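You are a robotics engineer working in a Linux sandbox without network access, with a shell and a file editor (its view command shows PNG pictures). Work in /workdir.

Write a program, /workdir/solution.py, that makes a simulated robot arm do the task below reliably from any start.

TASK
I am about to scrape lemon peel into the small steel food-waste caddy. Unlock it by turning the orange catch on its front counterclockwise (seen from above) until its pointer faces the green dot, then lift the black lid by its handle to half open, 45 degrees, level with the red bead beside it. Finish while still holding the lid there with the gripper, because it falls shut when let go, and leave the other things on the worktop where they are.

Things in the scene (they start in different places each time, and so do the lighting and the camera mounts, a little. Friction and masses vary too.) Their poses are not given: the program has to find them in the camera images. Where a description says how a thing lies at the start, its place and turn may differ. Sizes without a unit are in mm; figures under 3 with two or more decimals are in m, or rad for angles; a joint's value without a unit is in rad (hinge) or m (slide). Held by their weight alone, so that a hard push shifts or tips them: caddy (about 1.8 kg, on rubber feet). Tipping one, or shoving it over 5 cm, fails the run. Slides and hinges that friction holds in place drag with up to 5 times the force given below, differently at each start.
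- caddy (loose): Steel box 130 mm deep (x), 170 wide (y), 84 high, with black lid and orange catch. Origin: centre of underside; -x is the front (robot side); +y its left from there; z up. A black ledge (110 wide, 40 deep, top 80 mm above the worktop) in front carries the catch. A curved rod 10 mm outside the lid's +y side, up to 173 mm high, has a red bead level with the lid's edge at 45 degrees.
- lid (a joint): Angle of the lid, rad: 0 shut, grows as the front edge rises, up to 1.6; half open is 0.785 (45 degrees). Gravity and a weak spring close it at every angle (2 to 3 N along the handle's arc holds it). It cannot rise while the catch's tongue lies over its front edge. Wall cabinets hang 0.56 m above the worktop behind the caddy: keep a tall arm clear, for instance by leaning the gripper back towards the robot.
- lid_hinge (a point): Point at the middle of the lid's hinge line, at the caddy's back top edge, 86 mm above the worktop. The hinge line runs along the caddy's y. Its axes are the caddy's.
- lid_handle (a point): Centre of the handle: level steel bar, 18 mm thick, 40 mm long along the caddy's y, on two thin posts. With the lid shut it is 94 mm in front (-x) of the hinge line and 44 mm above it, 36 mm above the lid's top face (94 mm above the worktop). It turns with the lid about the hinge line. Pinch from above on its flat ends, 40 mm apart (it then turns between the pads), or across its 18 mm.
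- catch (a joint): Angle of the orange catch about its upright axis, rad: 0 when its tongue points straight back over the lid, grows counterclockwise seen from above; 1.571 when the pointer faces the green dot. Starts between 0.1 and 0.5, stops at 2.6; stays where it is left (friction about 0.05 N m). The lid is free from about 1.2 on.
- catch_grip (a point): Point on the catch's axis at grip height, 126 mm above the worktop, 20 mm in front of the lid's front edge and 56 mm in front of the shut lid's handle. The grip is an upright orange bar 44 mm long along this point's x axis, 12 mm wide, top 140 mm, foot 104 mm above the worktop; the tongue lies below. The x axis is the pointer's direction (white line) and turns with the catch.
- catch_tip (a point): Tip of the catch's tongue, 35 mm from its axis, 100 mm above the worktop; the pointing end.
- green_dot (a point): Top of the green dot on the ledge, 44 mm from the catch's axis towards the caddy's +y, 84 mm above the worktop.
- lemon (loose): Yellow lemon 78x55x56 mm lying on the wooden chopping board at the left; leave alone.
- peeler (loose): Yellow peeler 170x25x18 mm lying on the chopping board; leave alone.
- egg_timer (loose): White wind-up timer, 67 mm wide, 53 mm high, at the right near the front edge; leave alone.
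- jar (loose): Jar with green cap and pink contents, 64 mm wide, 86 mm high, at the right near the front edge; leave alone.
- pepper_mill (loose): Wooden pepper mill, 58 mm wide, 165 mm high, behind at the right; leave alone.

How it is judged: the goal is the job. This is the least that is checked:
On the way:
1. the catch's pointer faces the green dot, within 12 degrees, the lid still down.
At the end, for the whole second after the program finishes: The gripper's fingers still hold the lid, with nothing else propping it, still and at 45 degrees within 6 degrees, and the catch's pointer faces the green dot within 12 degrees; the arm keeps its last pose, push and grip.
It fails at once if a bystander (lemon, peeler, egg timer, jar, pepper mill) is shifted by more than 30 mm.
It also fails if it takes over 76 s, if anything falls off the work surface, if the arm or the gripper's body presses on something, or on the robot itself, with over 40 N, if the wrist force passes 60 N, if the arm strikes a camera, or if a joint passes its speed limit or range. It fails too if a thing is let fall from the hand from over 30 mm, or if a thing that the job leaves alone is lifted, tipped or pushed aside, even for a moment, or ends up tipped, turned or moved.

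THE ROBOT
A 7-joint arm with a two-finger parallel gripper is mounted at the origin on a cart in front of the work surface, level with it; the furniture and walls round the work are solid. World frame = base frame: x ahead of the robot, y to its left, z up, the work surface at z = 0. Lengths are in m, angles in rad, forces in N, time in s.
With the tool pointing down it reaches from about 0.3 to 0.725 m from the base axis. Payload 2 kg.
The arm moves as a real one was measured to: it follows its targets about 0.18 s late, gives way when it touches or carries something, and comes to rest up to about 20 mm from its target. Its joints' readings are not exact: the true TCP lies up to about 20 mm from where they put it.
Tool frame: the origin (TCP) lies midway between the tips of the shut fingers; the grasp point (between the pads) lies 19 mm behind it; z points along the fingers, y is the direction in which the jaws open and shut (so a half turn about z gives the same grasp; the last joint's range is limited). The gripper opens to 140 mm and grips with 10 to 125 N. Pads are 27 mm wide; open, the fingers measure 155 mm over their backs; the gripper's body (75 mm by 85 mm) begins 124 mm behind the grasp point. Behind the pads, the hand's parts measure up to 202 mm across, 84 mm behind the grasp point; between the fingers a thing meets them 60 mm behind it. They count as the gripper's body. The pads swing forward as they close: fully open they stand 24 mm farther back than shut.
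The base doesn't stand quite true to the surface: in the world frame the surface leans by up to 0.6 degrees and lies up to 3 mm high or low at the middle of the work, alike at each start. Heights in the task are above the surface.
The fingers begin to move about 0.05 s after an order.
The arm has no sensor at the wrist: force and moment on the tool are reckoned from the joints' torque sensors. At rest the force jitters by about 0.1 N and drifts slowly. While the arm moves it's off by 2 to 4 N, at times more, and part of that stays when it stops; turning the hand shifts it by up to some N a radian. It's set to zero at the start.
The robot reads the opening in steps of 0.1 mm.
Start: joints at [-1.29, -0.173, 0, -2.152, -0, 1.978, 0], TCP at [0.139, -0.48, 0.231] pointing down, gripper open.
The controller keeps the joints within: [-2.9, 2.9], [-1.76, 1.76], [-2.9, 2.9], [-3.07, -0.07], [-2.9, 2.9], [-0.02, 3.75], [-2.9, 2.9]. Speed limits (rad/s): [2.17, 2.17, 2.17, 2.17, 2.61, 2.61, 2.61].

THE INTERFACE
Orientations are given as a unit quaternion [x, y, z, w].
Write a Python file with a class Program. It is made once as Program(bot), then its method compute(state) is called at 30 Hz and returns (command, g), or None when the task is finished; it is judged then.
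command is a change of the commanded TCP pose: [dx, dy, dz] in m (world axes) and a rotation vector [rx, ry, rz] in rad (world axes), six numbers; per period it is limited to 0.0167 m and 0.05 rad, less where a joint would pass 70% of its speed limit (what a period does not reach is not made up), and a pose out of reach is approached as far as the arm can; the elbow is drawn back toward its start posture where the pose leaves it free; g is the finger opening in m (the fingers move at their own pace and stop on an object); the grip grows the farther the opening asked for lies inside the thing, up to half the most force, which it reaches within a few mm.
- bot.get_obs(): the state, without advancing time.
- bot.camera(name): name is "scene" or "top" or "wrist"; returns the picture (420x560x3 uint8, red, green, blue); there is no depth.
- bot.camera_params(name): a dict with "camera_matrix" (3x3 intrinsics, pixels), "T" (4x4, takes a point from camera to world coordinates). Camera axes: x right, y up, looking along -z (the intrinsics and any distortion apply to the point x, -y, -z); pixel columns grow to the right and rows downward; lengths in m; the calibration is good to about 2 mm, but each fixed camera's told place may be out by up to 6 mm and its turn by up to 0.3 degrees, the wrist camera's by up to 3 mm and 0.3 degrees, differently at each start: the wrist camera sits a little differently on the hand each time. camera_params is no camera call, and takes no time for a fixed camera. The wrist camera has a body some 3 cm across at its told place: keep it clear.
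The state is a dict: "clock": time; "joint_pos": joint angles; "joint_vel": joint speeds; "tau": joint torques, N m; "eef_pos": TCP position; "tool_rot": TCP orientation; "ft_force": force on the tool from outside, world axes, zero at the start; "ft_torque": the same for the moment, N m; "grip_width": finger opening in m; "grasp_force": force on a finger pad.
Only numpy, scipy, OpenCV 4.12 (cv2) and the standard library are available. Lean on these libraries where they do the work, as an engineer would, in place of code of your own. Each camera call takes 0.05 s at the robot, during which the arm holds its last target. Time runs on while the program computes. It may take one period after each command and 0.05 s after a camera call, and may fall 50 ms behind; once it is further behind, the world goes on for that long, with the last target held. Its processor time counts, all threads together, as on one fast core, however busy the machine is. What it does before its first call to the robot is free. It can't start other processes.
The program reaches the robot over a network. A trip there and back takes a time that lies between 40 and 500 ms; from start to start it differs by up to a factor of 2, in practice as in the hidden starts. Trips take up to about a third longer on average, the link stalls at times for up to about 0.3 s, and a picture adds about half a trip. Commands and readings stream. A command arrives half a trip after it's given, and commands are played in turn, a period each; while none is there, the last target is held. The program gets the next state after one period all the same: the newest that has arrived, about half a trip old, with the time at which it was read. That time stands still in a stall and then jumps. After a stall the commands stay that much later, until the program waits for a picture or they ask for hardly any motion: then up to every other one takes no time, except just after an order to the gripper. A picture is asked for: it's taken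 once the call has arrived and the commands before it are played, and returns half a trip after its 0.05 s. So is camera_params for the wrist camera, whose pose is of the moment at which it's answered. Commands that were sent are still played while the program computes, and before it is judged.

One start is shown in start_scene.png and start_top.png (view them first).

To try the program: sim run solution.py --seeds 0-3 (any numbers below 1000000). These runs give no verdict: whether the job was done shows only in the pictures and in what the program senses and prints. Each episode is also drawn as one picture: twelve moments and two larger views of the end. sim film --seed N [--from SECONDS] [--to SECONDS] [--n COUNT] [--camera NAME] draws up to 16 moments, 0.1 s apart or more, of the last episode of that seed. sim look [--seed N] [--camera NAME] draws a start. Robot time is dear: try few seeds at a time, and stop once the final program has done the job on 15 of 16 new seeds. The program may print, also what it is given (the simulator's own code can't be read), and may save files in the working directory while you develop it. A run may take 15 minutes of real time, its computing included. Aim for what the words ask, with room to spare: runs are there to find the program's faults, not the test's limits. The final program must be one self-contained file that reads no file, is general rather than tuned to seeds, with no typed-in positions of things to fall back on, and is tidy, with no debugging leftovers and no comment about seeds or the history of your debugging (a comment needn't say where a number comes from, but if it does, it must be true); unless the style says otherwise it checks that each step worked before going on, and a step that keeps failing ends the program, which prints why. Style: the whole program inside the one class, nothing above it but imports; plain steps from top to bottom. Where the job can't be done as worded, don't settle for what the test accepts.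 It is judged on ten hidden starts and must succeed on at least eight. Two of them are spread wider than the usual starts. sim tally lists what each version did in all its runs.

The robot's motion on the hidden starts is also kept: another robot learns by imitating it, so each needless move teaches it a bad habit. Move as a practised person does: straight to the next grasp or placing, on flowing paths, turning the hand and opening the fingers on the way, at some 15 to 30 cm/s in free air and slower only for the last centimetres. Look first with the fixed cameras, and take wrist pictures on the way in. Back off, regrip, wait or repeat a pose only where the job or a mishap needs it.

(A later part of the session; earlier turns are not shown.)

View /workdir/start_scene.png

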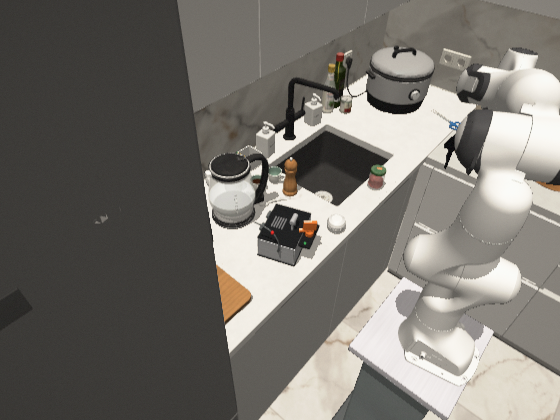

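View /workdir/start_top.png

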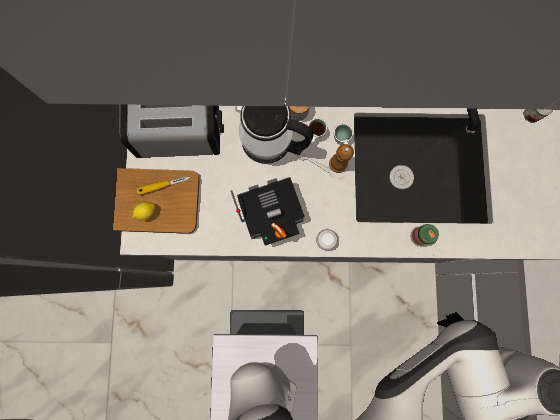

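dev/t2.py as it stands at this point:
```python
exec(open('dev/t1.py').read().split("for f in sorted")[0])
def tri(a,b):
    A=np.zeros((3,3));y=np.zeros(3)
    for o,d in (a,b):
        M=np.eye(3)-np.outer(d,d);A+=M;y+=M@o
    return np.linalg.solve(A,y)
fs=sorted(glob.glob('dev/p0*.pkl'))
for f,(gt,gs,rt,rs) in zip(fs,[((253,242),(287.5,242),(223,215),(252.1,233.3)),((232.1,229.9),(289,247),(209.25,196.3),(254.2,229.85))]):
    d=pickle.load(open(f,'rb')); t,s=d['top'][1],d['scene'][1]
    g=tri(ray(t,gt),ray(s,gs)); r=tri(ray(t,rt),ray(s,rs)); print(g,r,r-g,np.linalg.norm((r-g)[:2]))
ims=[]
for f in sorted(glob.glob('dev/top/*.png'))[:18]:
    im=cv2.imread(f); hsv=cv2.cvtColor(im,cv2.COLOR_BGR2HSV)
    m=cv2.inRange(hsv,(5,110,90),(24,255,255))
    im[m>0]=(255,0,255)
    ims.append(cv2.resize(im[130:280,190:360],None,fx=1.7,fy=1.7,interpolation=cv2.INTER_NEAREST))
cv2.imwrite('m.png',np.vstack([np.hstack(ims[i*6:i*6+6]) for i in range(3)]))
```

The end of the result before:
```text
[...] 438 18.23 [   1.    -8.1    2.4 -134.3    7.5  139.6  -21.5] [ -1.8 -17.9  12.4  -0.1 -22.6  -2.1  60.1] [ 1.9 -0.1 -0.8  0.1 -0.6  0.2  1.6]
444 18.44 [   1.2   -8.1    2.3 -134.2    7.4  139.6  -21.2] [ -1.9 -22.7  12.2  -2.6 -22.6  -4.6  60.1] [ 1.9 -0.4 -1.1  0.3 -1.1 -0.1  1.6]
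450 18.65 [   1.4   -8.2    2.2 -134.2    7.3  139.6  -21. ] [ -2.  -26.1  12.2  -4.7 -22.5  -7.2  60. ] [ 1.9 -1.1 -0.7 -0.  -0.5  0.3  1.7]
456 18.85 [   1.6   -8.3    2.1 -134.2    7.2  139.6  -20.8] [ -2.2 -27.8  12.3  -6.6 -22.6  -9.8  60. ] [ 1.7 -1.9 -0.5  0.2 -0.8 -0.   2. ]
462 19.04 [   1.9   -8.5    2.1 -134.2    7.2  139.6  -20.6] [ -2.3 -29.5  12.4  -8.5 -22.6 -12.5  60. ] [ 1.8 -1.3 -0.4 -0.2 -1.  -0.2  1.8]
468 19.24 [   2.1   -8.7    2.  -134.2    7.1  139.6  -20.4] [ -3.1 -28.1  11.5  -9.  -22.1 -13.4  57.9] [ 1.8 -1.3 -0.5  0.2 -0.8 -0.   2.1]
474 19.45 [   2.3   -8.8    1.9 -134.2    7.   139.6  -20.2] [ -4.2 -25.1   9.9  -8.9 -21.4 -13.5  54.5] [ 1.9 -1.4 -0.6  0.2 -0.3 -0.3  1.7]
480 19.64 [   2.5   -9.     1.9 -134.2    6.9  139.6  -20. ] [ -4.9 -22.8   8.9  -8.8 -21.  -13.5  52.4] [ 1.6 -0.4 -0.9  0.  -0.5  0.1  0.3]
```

```bash
cd /workdir; cat > dev/t5.py <<'E'
import cv2,numpy as np,glob,pickle
P=[pickle.load(open(f,'rb'))[1] for f in sorted(glob.glob('dev/p1_*.pkl'))]
def z(im,r): 
    im=(255*(im[r[0]:r[0]+240,r[1]:r[1]+340,::-1]/255.)**.6).astype(np.uint8)
    return cv2.resize(im,None,fx=2.6,fy=2.6,interpolation=cv2.INTER_CUBIC)
cv2.imwrite('m.png',np.vstack([np.hstack([z(P[0][1][0],(170,80)),z(P[0][3][0],(60,0))]),np.hstack([z(P[1][4][0],(100,100)),z(P[1][5][0],(0,100))])]))
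E
python3 dev/t5.py; mkdir -p dev/wr; for s in $(seq 100 129); do p=$(sim look --seed $s --camera wrist | awk '{print $2}'); cp $p dev/wr/$s.png; done; python3 -c "
import cv2,numpy as np,glob
f=sorted(glob.glob('dev/wr/*.png'))
g=lambda im:(255*(im/255.)**.6).astype(np.uint8)
ims=[cv2.resize(g(np.hstack([cv2.imread(x)[235:315,65:135],cv2.imread(x)[235:315,385:455]])),None,fx=2.2,fy=2.2,interpolation=cv2.INTER_CUBIC) for x in f]
cv2.imwrite('z.png',np.vstack([np.hstack(ims[i*5:i*5+5]) for i in range(6)]))
"
```

View /workdir/m.png

View /workdir/z.png

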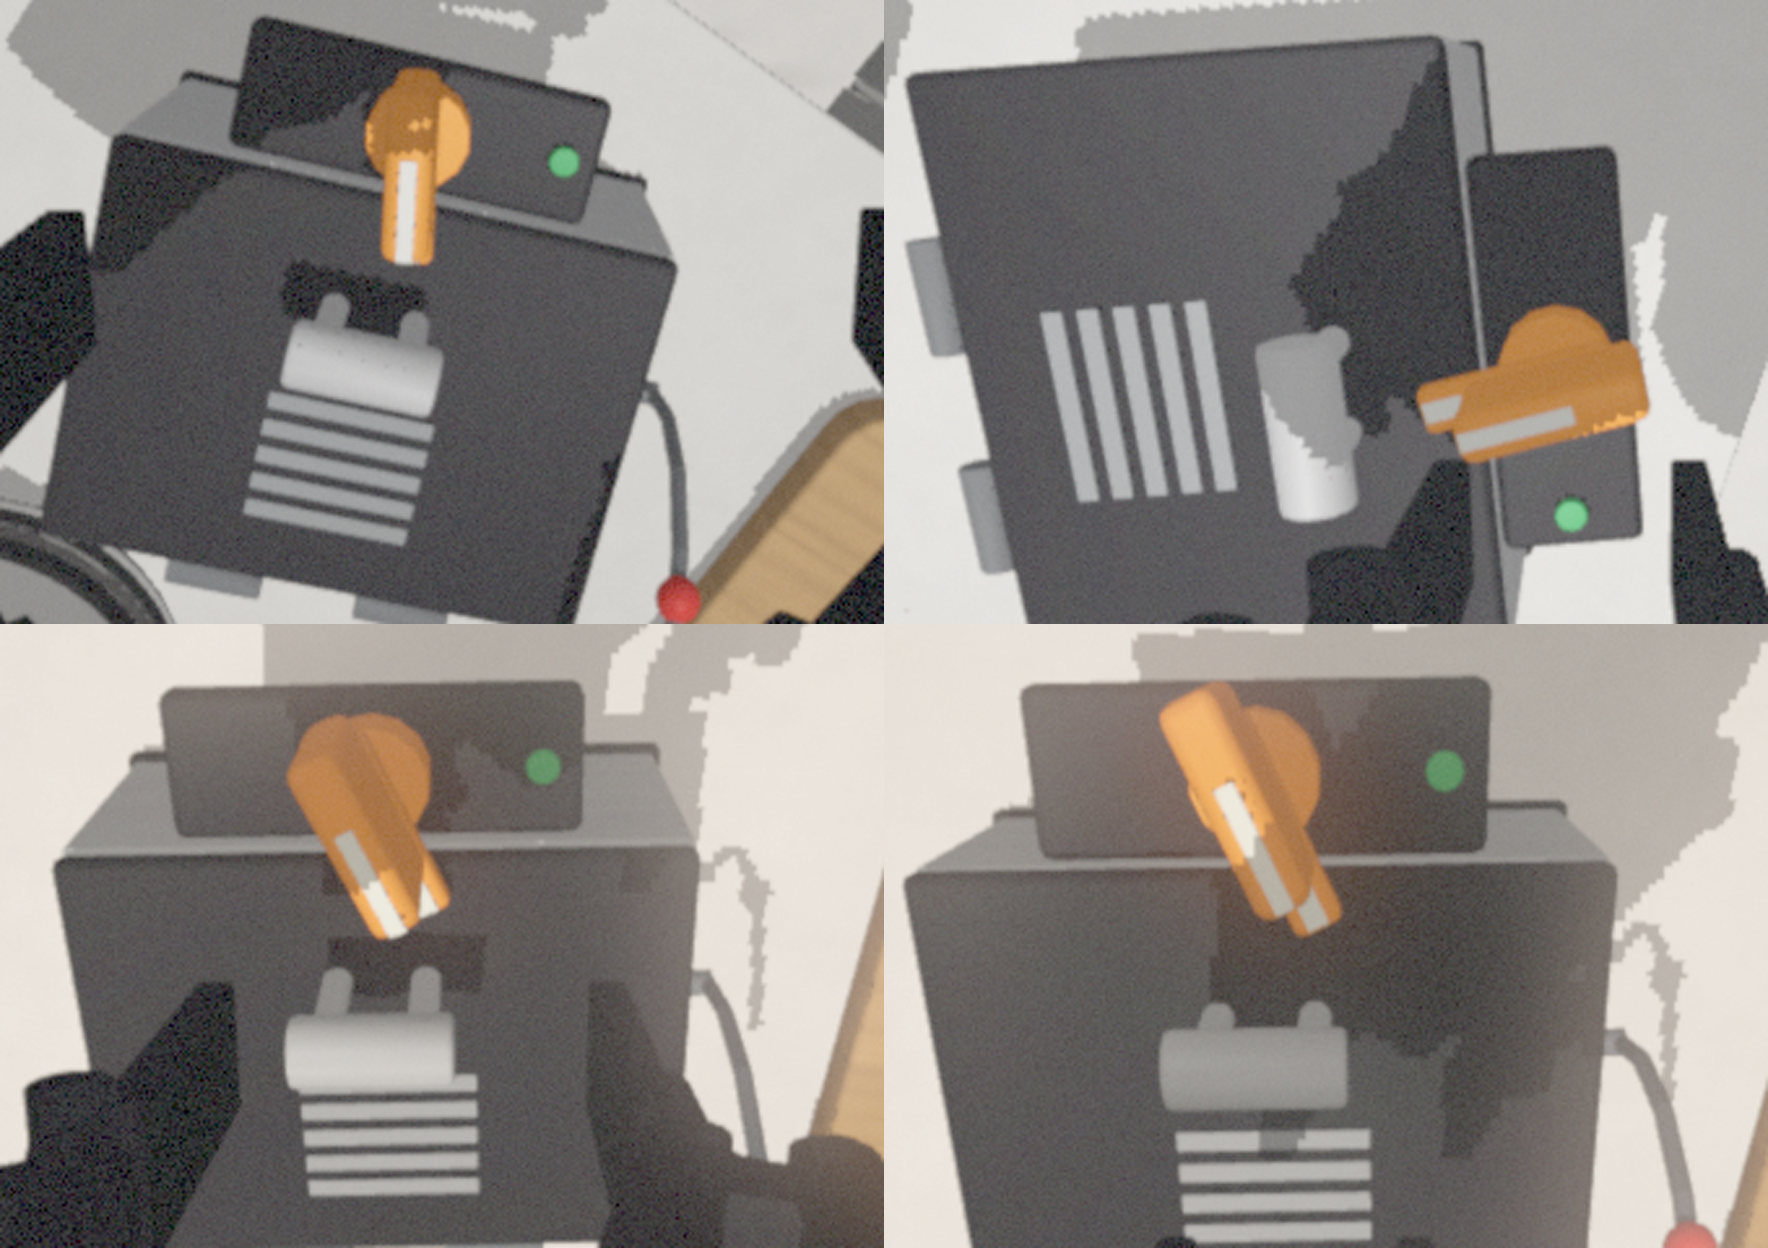

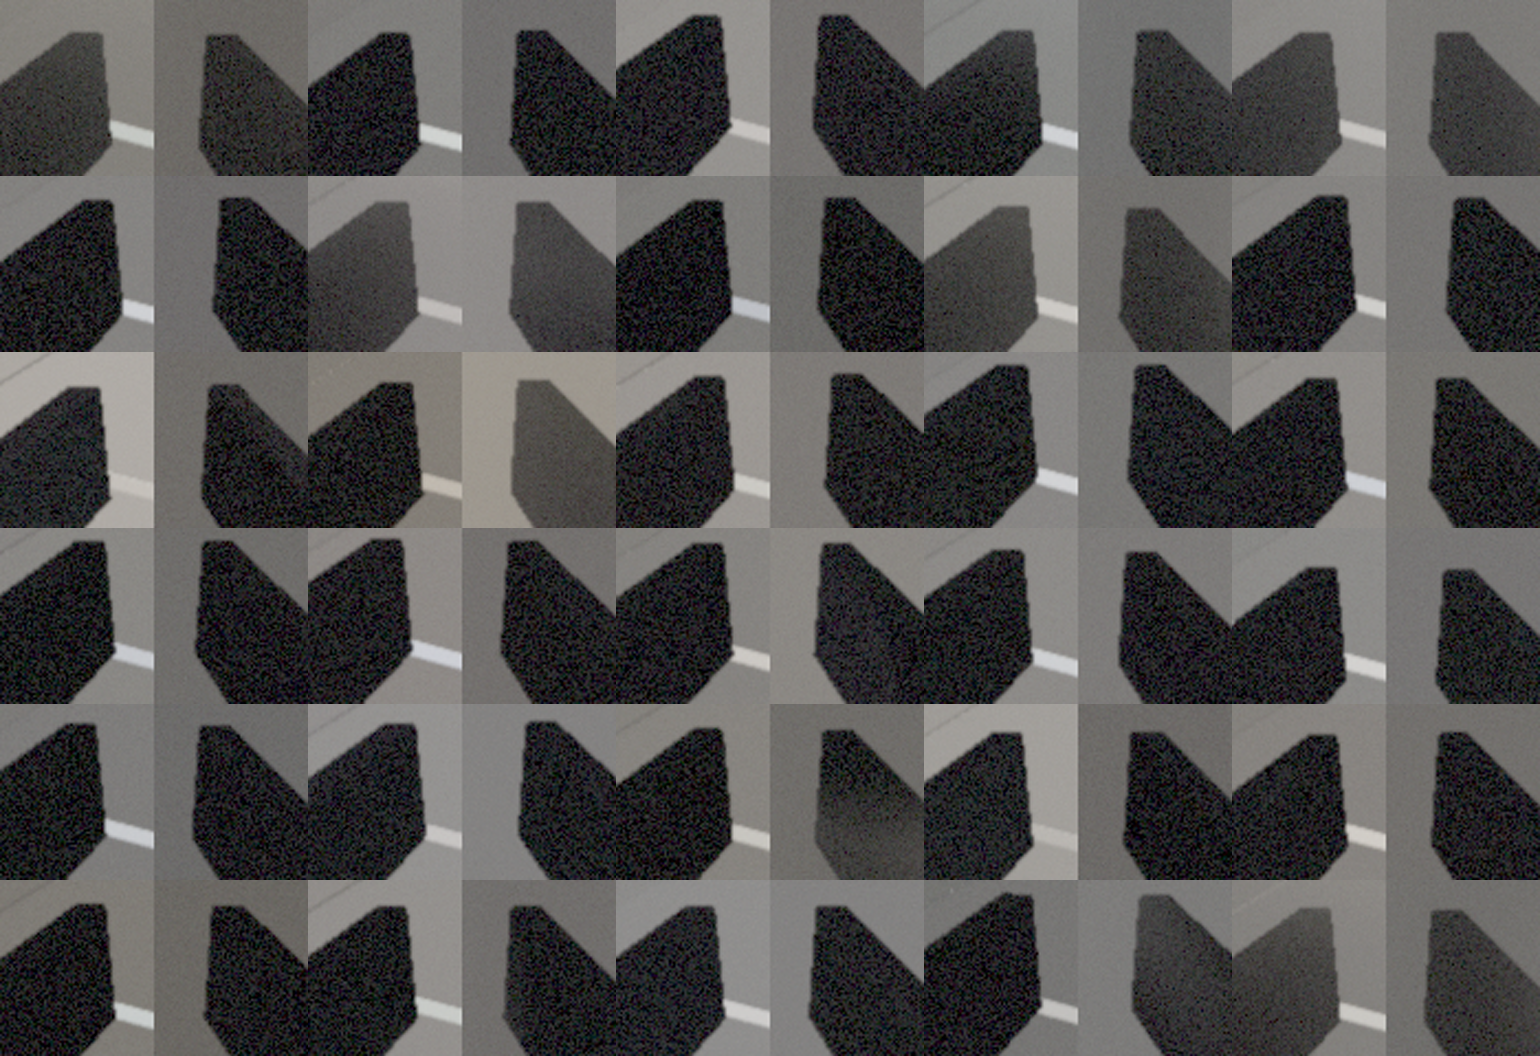

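```bash
cd /workdir; cat > dev/t6.py <<'E'
import cv2,numpy as np,glob,pickle
from scipy.spatial.transform import Rotation as R
from scipy.optimize import least_squares
from scipy.ndimage import map_coordinates
np.set_printoptions(precision=1, suppress=True, linewidth=190)
P=[pickle.load(open(f,'rb'))[1] for f in sorted(glob.glob('dev/p1_*.pkl'))]
K=P[0][1][1]['camera_matrix']
def proj(X,T):
    c=(X-T[:3,3])@T[:3,:3]*[1,-1,-1]; return (c@K.T)[...,:2]/c[...,2:]
def samples(E,n=14):
    E=np.array(E,float)/1000; t=np.linspace(0,1,n)[None,:,None]
    p=(E[:,:1]*(1-t)+E[:,1:]*t).reshape(-1,3); d=np.repeat(E[:,1]-E[:,0],n,0); return p,p+d*.01
def snap(g,a,b,reach):
    d=b-a; n=np.c_[-d[:,1],d[:,0]]/np.linalg.norm(d,axis=1)[:,None]
    s=np.arange(-reach-1,reach+1.1,.25); q=a[:,None]+s[:,None]*n[:,None]
    pr=map_coordinates(g,[q[...,1],q[...,0]],order=1,cval=np.nan); rise=np.nan_to_num(pr[:,8:]-pr[:,:-8])
    k=rise.argmax(1); return a+s[k+4,None]*n,n,rise.max(1)
def grey(im): return cv2.GaussianBlur(im.astype(np.float32).mean(2),(0,0),.8)
# fingers
o=P[0][1][2];H=np.eye(4);H[:3,:3]=R.from_quat(o['tool_rot']).as_matrix();H[:3,3]=o['eef_pos']
d=pickle.load(open(sorted(glob.glob('dev/p0*.pkl'))[0],'rb'));o=d['obs'];H[:3,:3]=R.from_quat(o['tool_rot']).as_matrix();H[:3,3]=o['eef_pos']
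M=np.linalg.inv(H)@d['wrist'][1]['T']
FE=[[(-11,70,-24),(11,70,-24)],[(-13.5,75,-24),(-13.5,71,-24)],[(11,-70,-24),(-11,-70,-24)],[(-13.5,-71,-24),(-13.5,-75,-24)]]
FE=[e[::-1] for e in FE]
a,b=samples(FE,8); res=[]
print(proj(np.array(FE)/1000,M))
for f in sorted(glob.glob('dev/wr/*.png')):
    g=grey(cv2.imread(f)); x=np.zeros(3)
    for reach in (12,6,2):
        q,n,c=snap(g,proj(a+x,M),proj(b+x,M),reach); ok=c>4
        r=least_squares(lambda x:((proj(a+x,M)-q)*n).sum(1)[ok],x,loss='soft_l1',f_scale=.5,x_scale=1e-3); x=r.x
    res.append(x*1000); print(f,x*1000,ok.sum(),np.abs(r.fun).max().round(2),c.min().round())
print(np.mean(res,0),np.std(res,0),np.min(res,0),np.max(res,0))
E
python3 dev/t6.py
```

```text
[[[116.8 294. ]
  [112.8 250.8]]

 [[110.2 245.8]
  [101.8 245.8]]

 [[407.6 250.9]
  [404.8 294.2]]

 [[418.5 245.9]
  [410.1 245.9]]]
dev/wr/100.png [ 1.4  0.2 -1.4] 32 0.96 27.0
dev/wr/101.png [ 0.6 -0.2 -2.2] 32 1.48 34.0
dev/wr/102.png [-2.   0.4  1.1] 32 0.54 35.0
dev/wr/103.png [ 0.7 -1.3 -1.2] 32 0.52 29.0
dev/wr/104.png [ 1.   0.7 -1.9] 32 0.74 30.0
dev/wr/105.png [-1.2 -2.5 -1.9] 32 0.78 33.0
dev/wr/106.png [-0.6 -0.  -2.3] 32 0.78 37.0
dev/wr/107.png [-0.7 -0.4 -0.3] 32 0.5 32.0
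dev/wr/108.png [1.5 0.4 0.5] 32 0.94 25.0
dev/wr/109.png [-1.7 -2.8 -1.7] 32 1.21 34.0
dev/wr/110.png [ 0.9  0.1 -2.8] 32 0.67 28.0
dev/wr/111.png [ 0.3 -0.4 -1.7] 32 0.5 43.0
dev/wr/112.png [-1.2 -1.5 -2. ] 32 0.54 39.0
dev/wr/113.png [-3.3 -0.5 -1.6] 32 0.48 35.0
dev/wr/114.png [0.2 0.2 0.2] 32 0.52 38.0
dev/wr/115.png [-2.4  0.4  1.6] 32 0.52 31.0
dev/wr/116.png [-3.3  1.7 -0.8] 32 1.29 34.0
dev/wr/117.png [-2.  -0.1  1.2] 32 0.5 45.0
dev/wr/118.png [-0.8  1.1 -0.5] 32 0.52 38.0
dev/wr/119.png [ 2.4 -0.7 -2.6] 32 0.52 35.0
dev/wr/120.png [-1.3  1.6 -0.6] 32 0.58 31.0
dev/wr/121.png [-2.3 -1.7 -2.5] 32 0.59 42.0
dev/wr/122.png [-0.1 -0.2  0.3] 32 0.5 23.0
dev/wr/123.png [-0.2  0.5 -2.6] 32 0.44 31.0
dev/wr/124.png [ 0.8 -0.1 -0.4] 32 0.73 32.0
dev/wr/125.png [-0.7 -0.8 -1.7] 32 0.52 28.0
dev/wr/126.png [-0.3  0.9 -1.2] 32 0.48 26.0
dev/wr/127.png [ 0.   1.3 -0.2] 32 0.5 44.0
dev/wr/128.png [-2.8 -1.4 -1.4] 32 0.8 27.0
dev/wr/129.png [ 0.7  1.4 -0.3] 32 0.71 25.0
[-0.5 -0.1 -1. ] [1.5 1.1 1.2] [-3.3 -2.8 -2.8] [2.4 1.7 1.6]
```

```bash
cd /workdir; cat > dev/t7.py <<'E'
exec(open('dev/t6.py').read().split("# fingers")[0])
def blobs(m):
    n,l,st,c=cv2.connectedComponentsWithStats(m); return [(c[i],st[i,4]) for i in range(1,n) if st[i,4]>40]
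def edges(m):
    lw,lf,lb,gf,gw=m[:5]
    return [[(-60,lw,92),(30,lw,92)],[(30,-lw,92),(-60,-lw,92)],[(lf,-80,88),(lf,-25,88)],[(lf,25,88),(lf,80,88)],[(lb,80,92),(lb,55,92)],[(lb,-55,92),(lb,-80,92)],
      [(gf,-50,74),(gf,50,74)],[(-101,gw,78),(-80,gw,78)],[(-80,-gw,78),(-101,-gw,78)]]
def world(x,X): return R.from_euler('xyz',[x[4],x[5],x[3]]).apply(X)+x[:3]
m0=np.array([85,-65,65,-105,55,1,98,150.]); views=[]
for pics,c0 in zip(P,[(.4654,.0141,.31),(.4588,.0546,.031)]):
  for k in (1,2,3,4,5):
    im,cp,o=pics[k]; T=cp['T']; g=grey(im); hsv=cv2.cvtColor(im,cv2.COLOR_RGB2HSV)
    x=np.array([c0[0]+.085*np.cos(c0[2]),c0[1]+.085*np.sin(c0[2]),0,c0[2],0,0])
    G=blobs(cv2.inRange(hsv,(50,70,40),(85,255,255))); B=blobs(cv2.inRange(hsv,(0,120,60),(4,255,255))|cv2.inRange(hsv,(175,120,60),(180,255,255)))
    dot=np.array([[-.085,.044,.084]]); gd=min(G,key=lambda b:np.linalg.norm(b[0]-proj(world(x,dot),T)))[0]
    B=[b[0] for b in B if b[1]>180 and b[0][1]<408]
    x[:2]=least_squares(lambda y:(proj(world(np.r_[y,x[2:]],dot),T)-gd).ravel(),x[:2]).x
    a,b=samples(edges(m0))
    for reach in (10,5,3,2):
        q,n,c=snap(g,proj(world(x,a),T),proj(world(x,b),T),reach); ok=c>8
        f=lambda x:np.r_[((proj(world(x,a),T)-q)*n).sum(1)[ok],2*(proj(world(x,dot),T)-gd).ravel(),x[4:]*100]
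        r=least_squares(f,x,loss='cauchy',f_scale=reach/3,x_scale=1e-2); x=r.x
    print(k,x[:3]*1000,np.degrees(x[3:]),ok.sum(),np.median(np.abs(r.fun)).round(2),B)
    views.append((T,x,q,n,ok,gd,B,im))
def F(z):
    m=z[:8]; a,_=samples(edges(m)); out=[]
    for i,(T,x,q,n,ok,gd,B,im) in enumerate(views):
        x=z[8+6*i:14+6*i]
        out+=[((proj(world(x,a),T)-q)*n).sum(1)[ok],2*(proj(world(x,dot),T)-gd).ravel(),x[4:]*100]
        if B: out.append(2*(proj(world(x,m[None,5:]/1000),T)-B[0]).ravel())
    return np.concatenate(out+[[100*(m[0]-85)]])
r=least_squares(F,np.r_[m0,np.concatenate([v[1] for v in views])],loss='cauchy',f_scale=.5,x_scale='jac')
print(r.x[:8],np.median(np.abs(r.fun)))
ims=[]
for i,v in enumerate(views):
    x=r.x[8+6*i:14+6*i]; print(world(x,[-.085,0,.126])*1000,world(x,[-.029,0,.13])*1000,np.degrees(x[3:]))
    im=cv2.resize(v[-1][...,::-1],None,fx=1,fy=1).copy(); a,_=samples(edges(r.x[:8]))
    for p in proj(world(x,np.vstack([a,[[-.029,.02,.13],[-.029,-.02,.13],[-.085,0,.14]]])),v[0]): cv2.circle(im,tuple(np.round(p).astype(int)),1,(0,255,255))
    ims.append(im)
cv2.imwrite('m.png',np.vstack([np.hstack(ims[i*3:i*3+3]) for i in range(3)]))
E
python3 dev/t7.py
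```

View /workdir/m.png

```text
1 [577.4  39.    4.5] [ 20.9  -0.  -15.8] 49 0.45 [array([340.5, 400.3])]
2 [567.8  39.3 -55. ] [20.9 -0.   0. ] 33 0.23 []
3 [550.3  19.7  -5.1] [16.7 -7.6  1.2] 30 0.53 []
4 [578.3  58.4   8.1] [ 21.   10.2 -20.3] 38 0.31 []
5 [565.5  35.6   8.3] [20.7  0.1 -9.5] 42 0.4 [array([419. , 222.8])]
1 [558.3  37.4   1.3] [4.8 0.  0. ] 24 0.27 []
2 [564.2  40.9 -16.1] [ 4.9 -0.  -0. ] 27 0.27 []
3 [566.9  59.5 -49.2] [ 1.2  0.  -3.5] 15 0.38 []
4 [551.   49.8  23.4] [ 5.6  2.1 -1.9] 30 0.37 []
5 [552.6  55.6  16.3] [5.8 6.4 0.1] 29 0.23 [array([409.8, 239.9])]
[  85.   -65.    65.  -105.    55.     1.1   98.   150.2] 0.3424638779049024
[468.9  -2.4 102.5] [518.2  16.4 121.6] [ 20.9  -0.  -15.8]
[488.5   9.   71.1] [540.8  29.1  75.1] [20.9 -0.   0. ]
[466.6  12.  121.5] [520.1  28.6 124.3] [16.7 -7.6  1.2]
[471.7  -6.4  94.8] [519.6  11.3 118. ] [ 21.   10.2 -20.3]
[467.7  -1.5 118.6] [518.8  17.8 131.8] [20.7  0.1 -9.5]
[473.6  30.3 127.3] [529.4  35.  131.3] [4.8 0.  0. ]
[479.5  33.7 109.9] [535.3  38.5 113.9] [ 4.9 -0.  -0. ]
[474.3  57.5  71.3] [529.9  58.7  78.8] [ 1.2  0.  -3.5]
[462.8  36.5 146.5] [518.4  41.8 152.3] [ 5.6  2.1 -1.9]
[469.6  33.1 141.6] [525.3  38.3 145.5] [5.8 6.4 0.1]
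```

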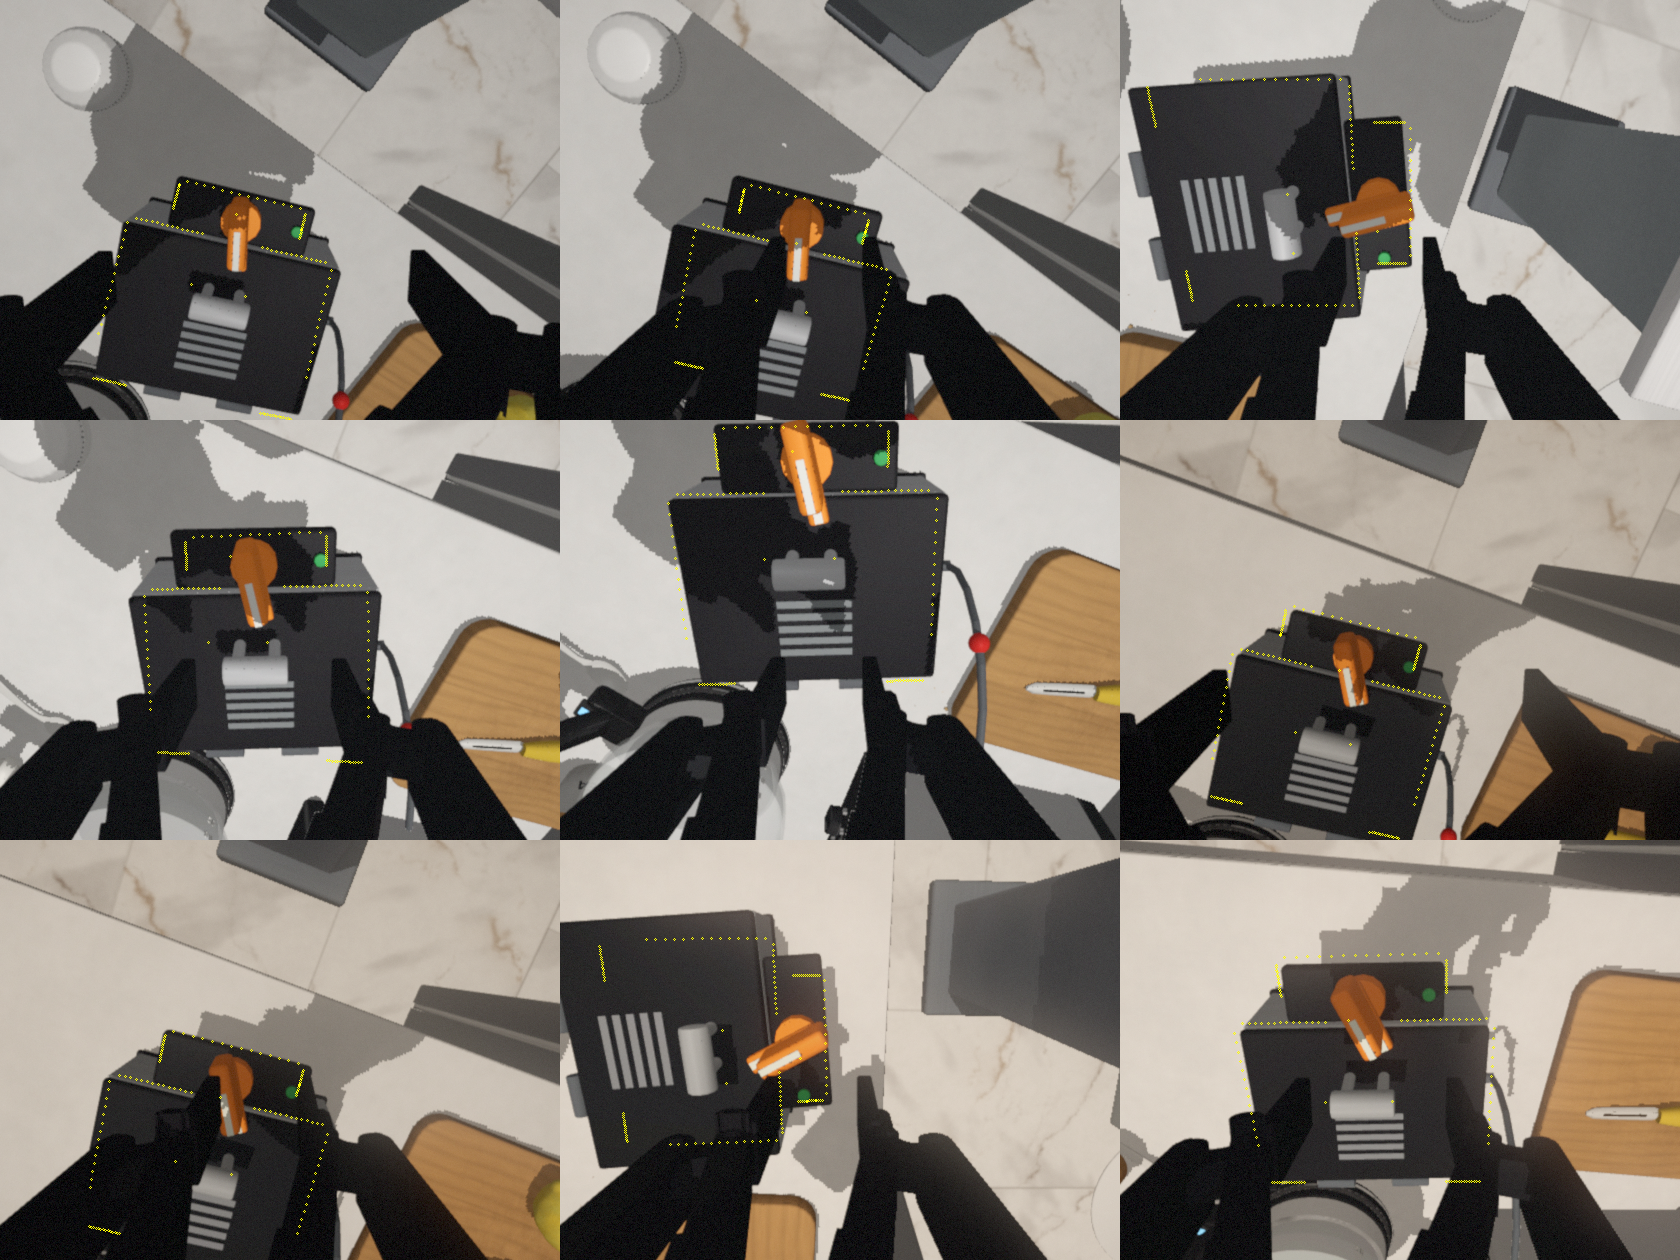

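```bash
cd /workdir; sed -i 's/n=np.c_\[-d\[:,1\],d\[:,0\]\]/n=np.c_[d[:,1],-d[:,0]]/; s/^FE=\[e\[::-1\] for e in FE\]//' dev/t6.py; python3 dev/t7.py
```

View /workdir/m.png

```text
1 [553.9  31.2  10.1] [20.7 -1.6 -0.9] 117 0.26 [array([340.5, 400.3])]
2 [552.5  31.    9.4] [20.7 -2.  -0.1] 79 0.27 []
3 [552.1  33.3  10.1] [20.8 -0.8 -1. ] 114 0.24 []
4 [552.3  35.4  10.4] [20.7 -0.5 -0.7] 105 0.31 []
5 [552.3  34.5   9.6] [20.7 -0.7 -0.6] 123 0.25 [array([419. , 222.8])]
1 [560.4  41.3  10.3] [ 4.5 -1.1 -1. ] 105 0.23 []
2 [557.4  44.8  15. ] [ 4.7  0.1 -0.4] 68 0.25 []
3 [561.4  44.6  11.5] [ 4.5 -1.3 -1.5] 92 0.26 []
4 [558.9  45.7  10.9] [ 4.6 -0.1 -0.9] 100 0.3 []
5 [558.8  45.3  10. ] [ 4.5 -0.  -0.9] 116 0.25 [array([409.8, 239.9])]
[  85.   -65.    65.  -105.    55.     5.9   93.8  152.1] 0.2505459902622117
[471.3   3.6 134.7] [523.6  23.5 139.6] [20.7 -1.6 -0.9]
[471.3   4.9 135.2] [523.6  24.8 139.3] [20.7 -2.  -0.1]
[469.9   4.  134.5] [522.1  23.9 139.6] [20.8 -0.8 -1. ]
[471.    6.  135.4] [523.4  25.8 140.1] [20.7 -0.5 -0.7]
[471.    5.4 134.6] [523.3  25.2 139.3] [20.7 -0.7 -0.6]
[473.4  36.8 134.8] [529.2  41.3 139.7] [ 4.5 -1.1 -1. ]
[471.7  37.5 140.3] [527.5  42.2 144.8] [ 4.7  0.1 -0.4]
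[473.2  40.4 135.2] [528.9  44.9 140.6] [ 4.5 -1.3 -1.5]
[472.2  38.9 135.6] [527.9  43.5 140.4] [ 4.6 -0.1 -0.9]
[472.1  38.5 134.6] [527.8  42.9 139.5] [ 4.5 -0.  -0.9]
```

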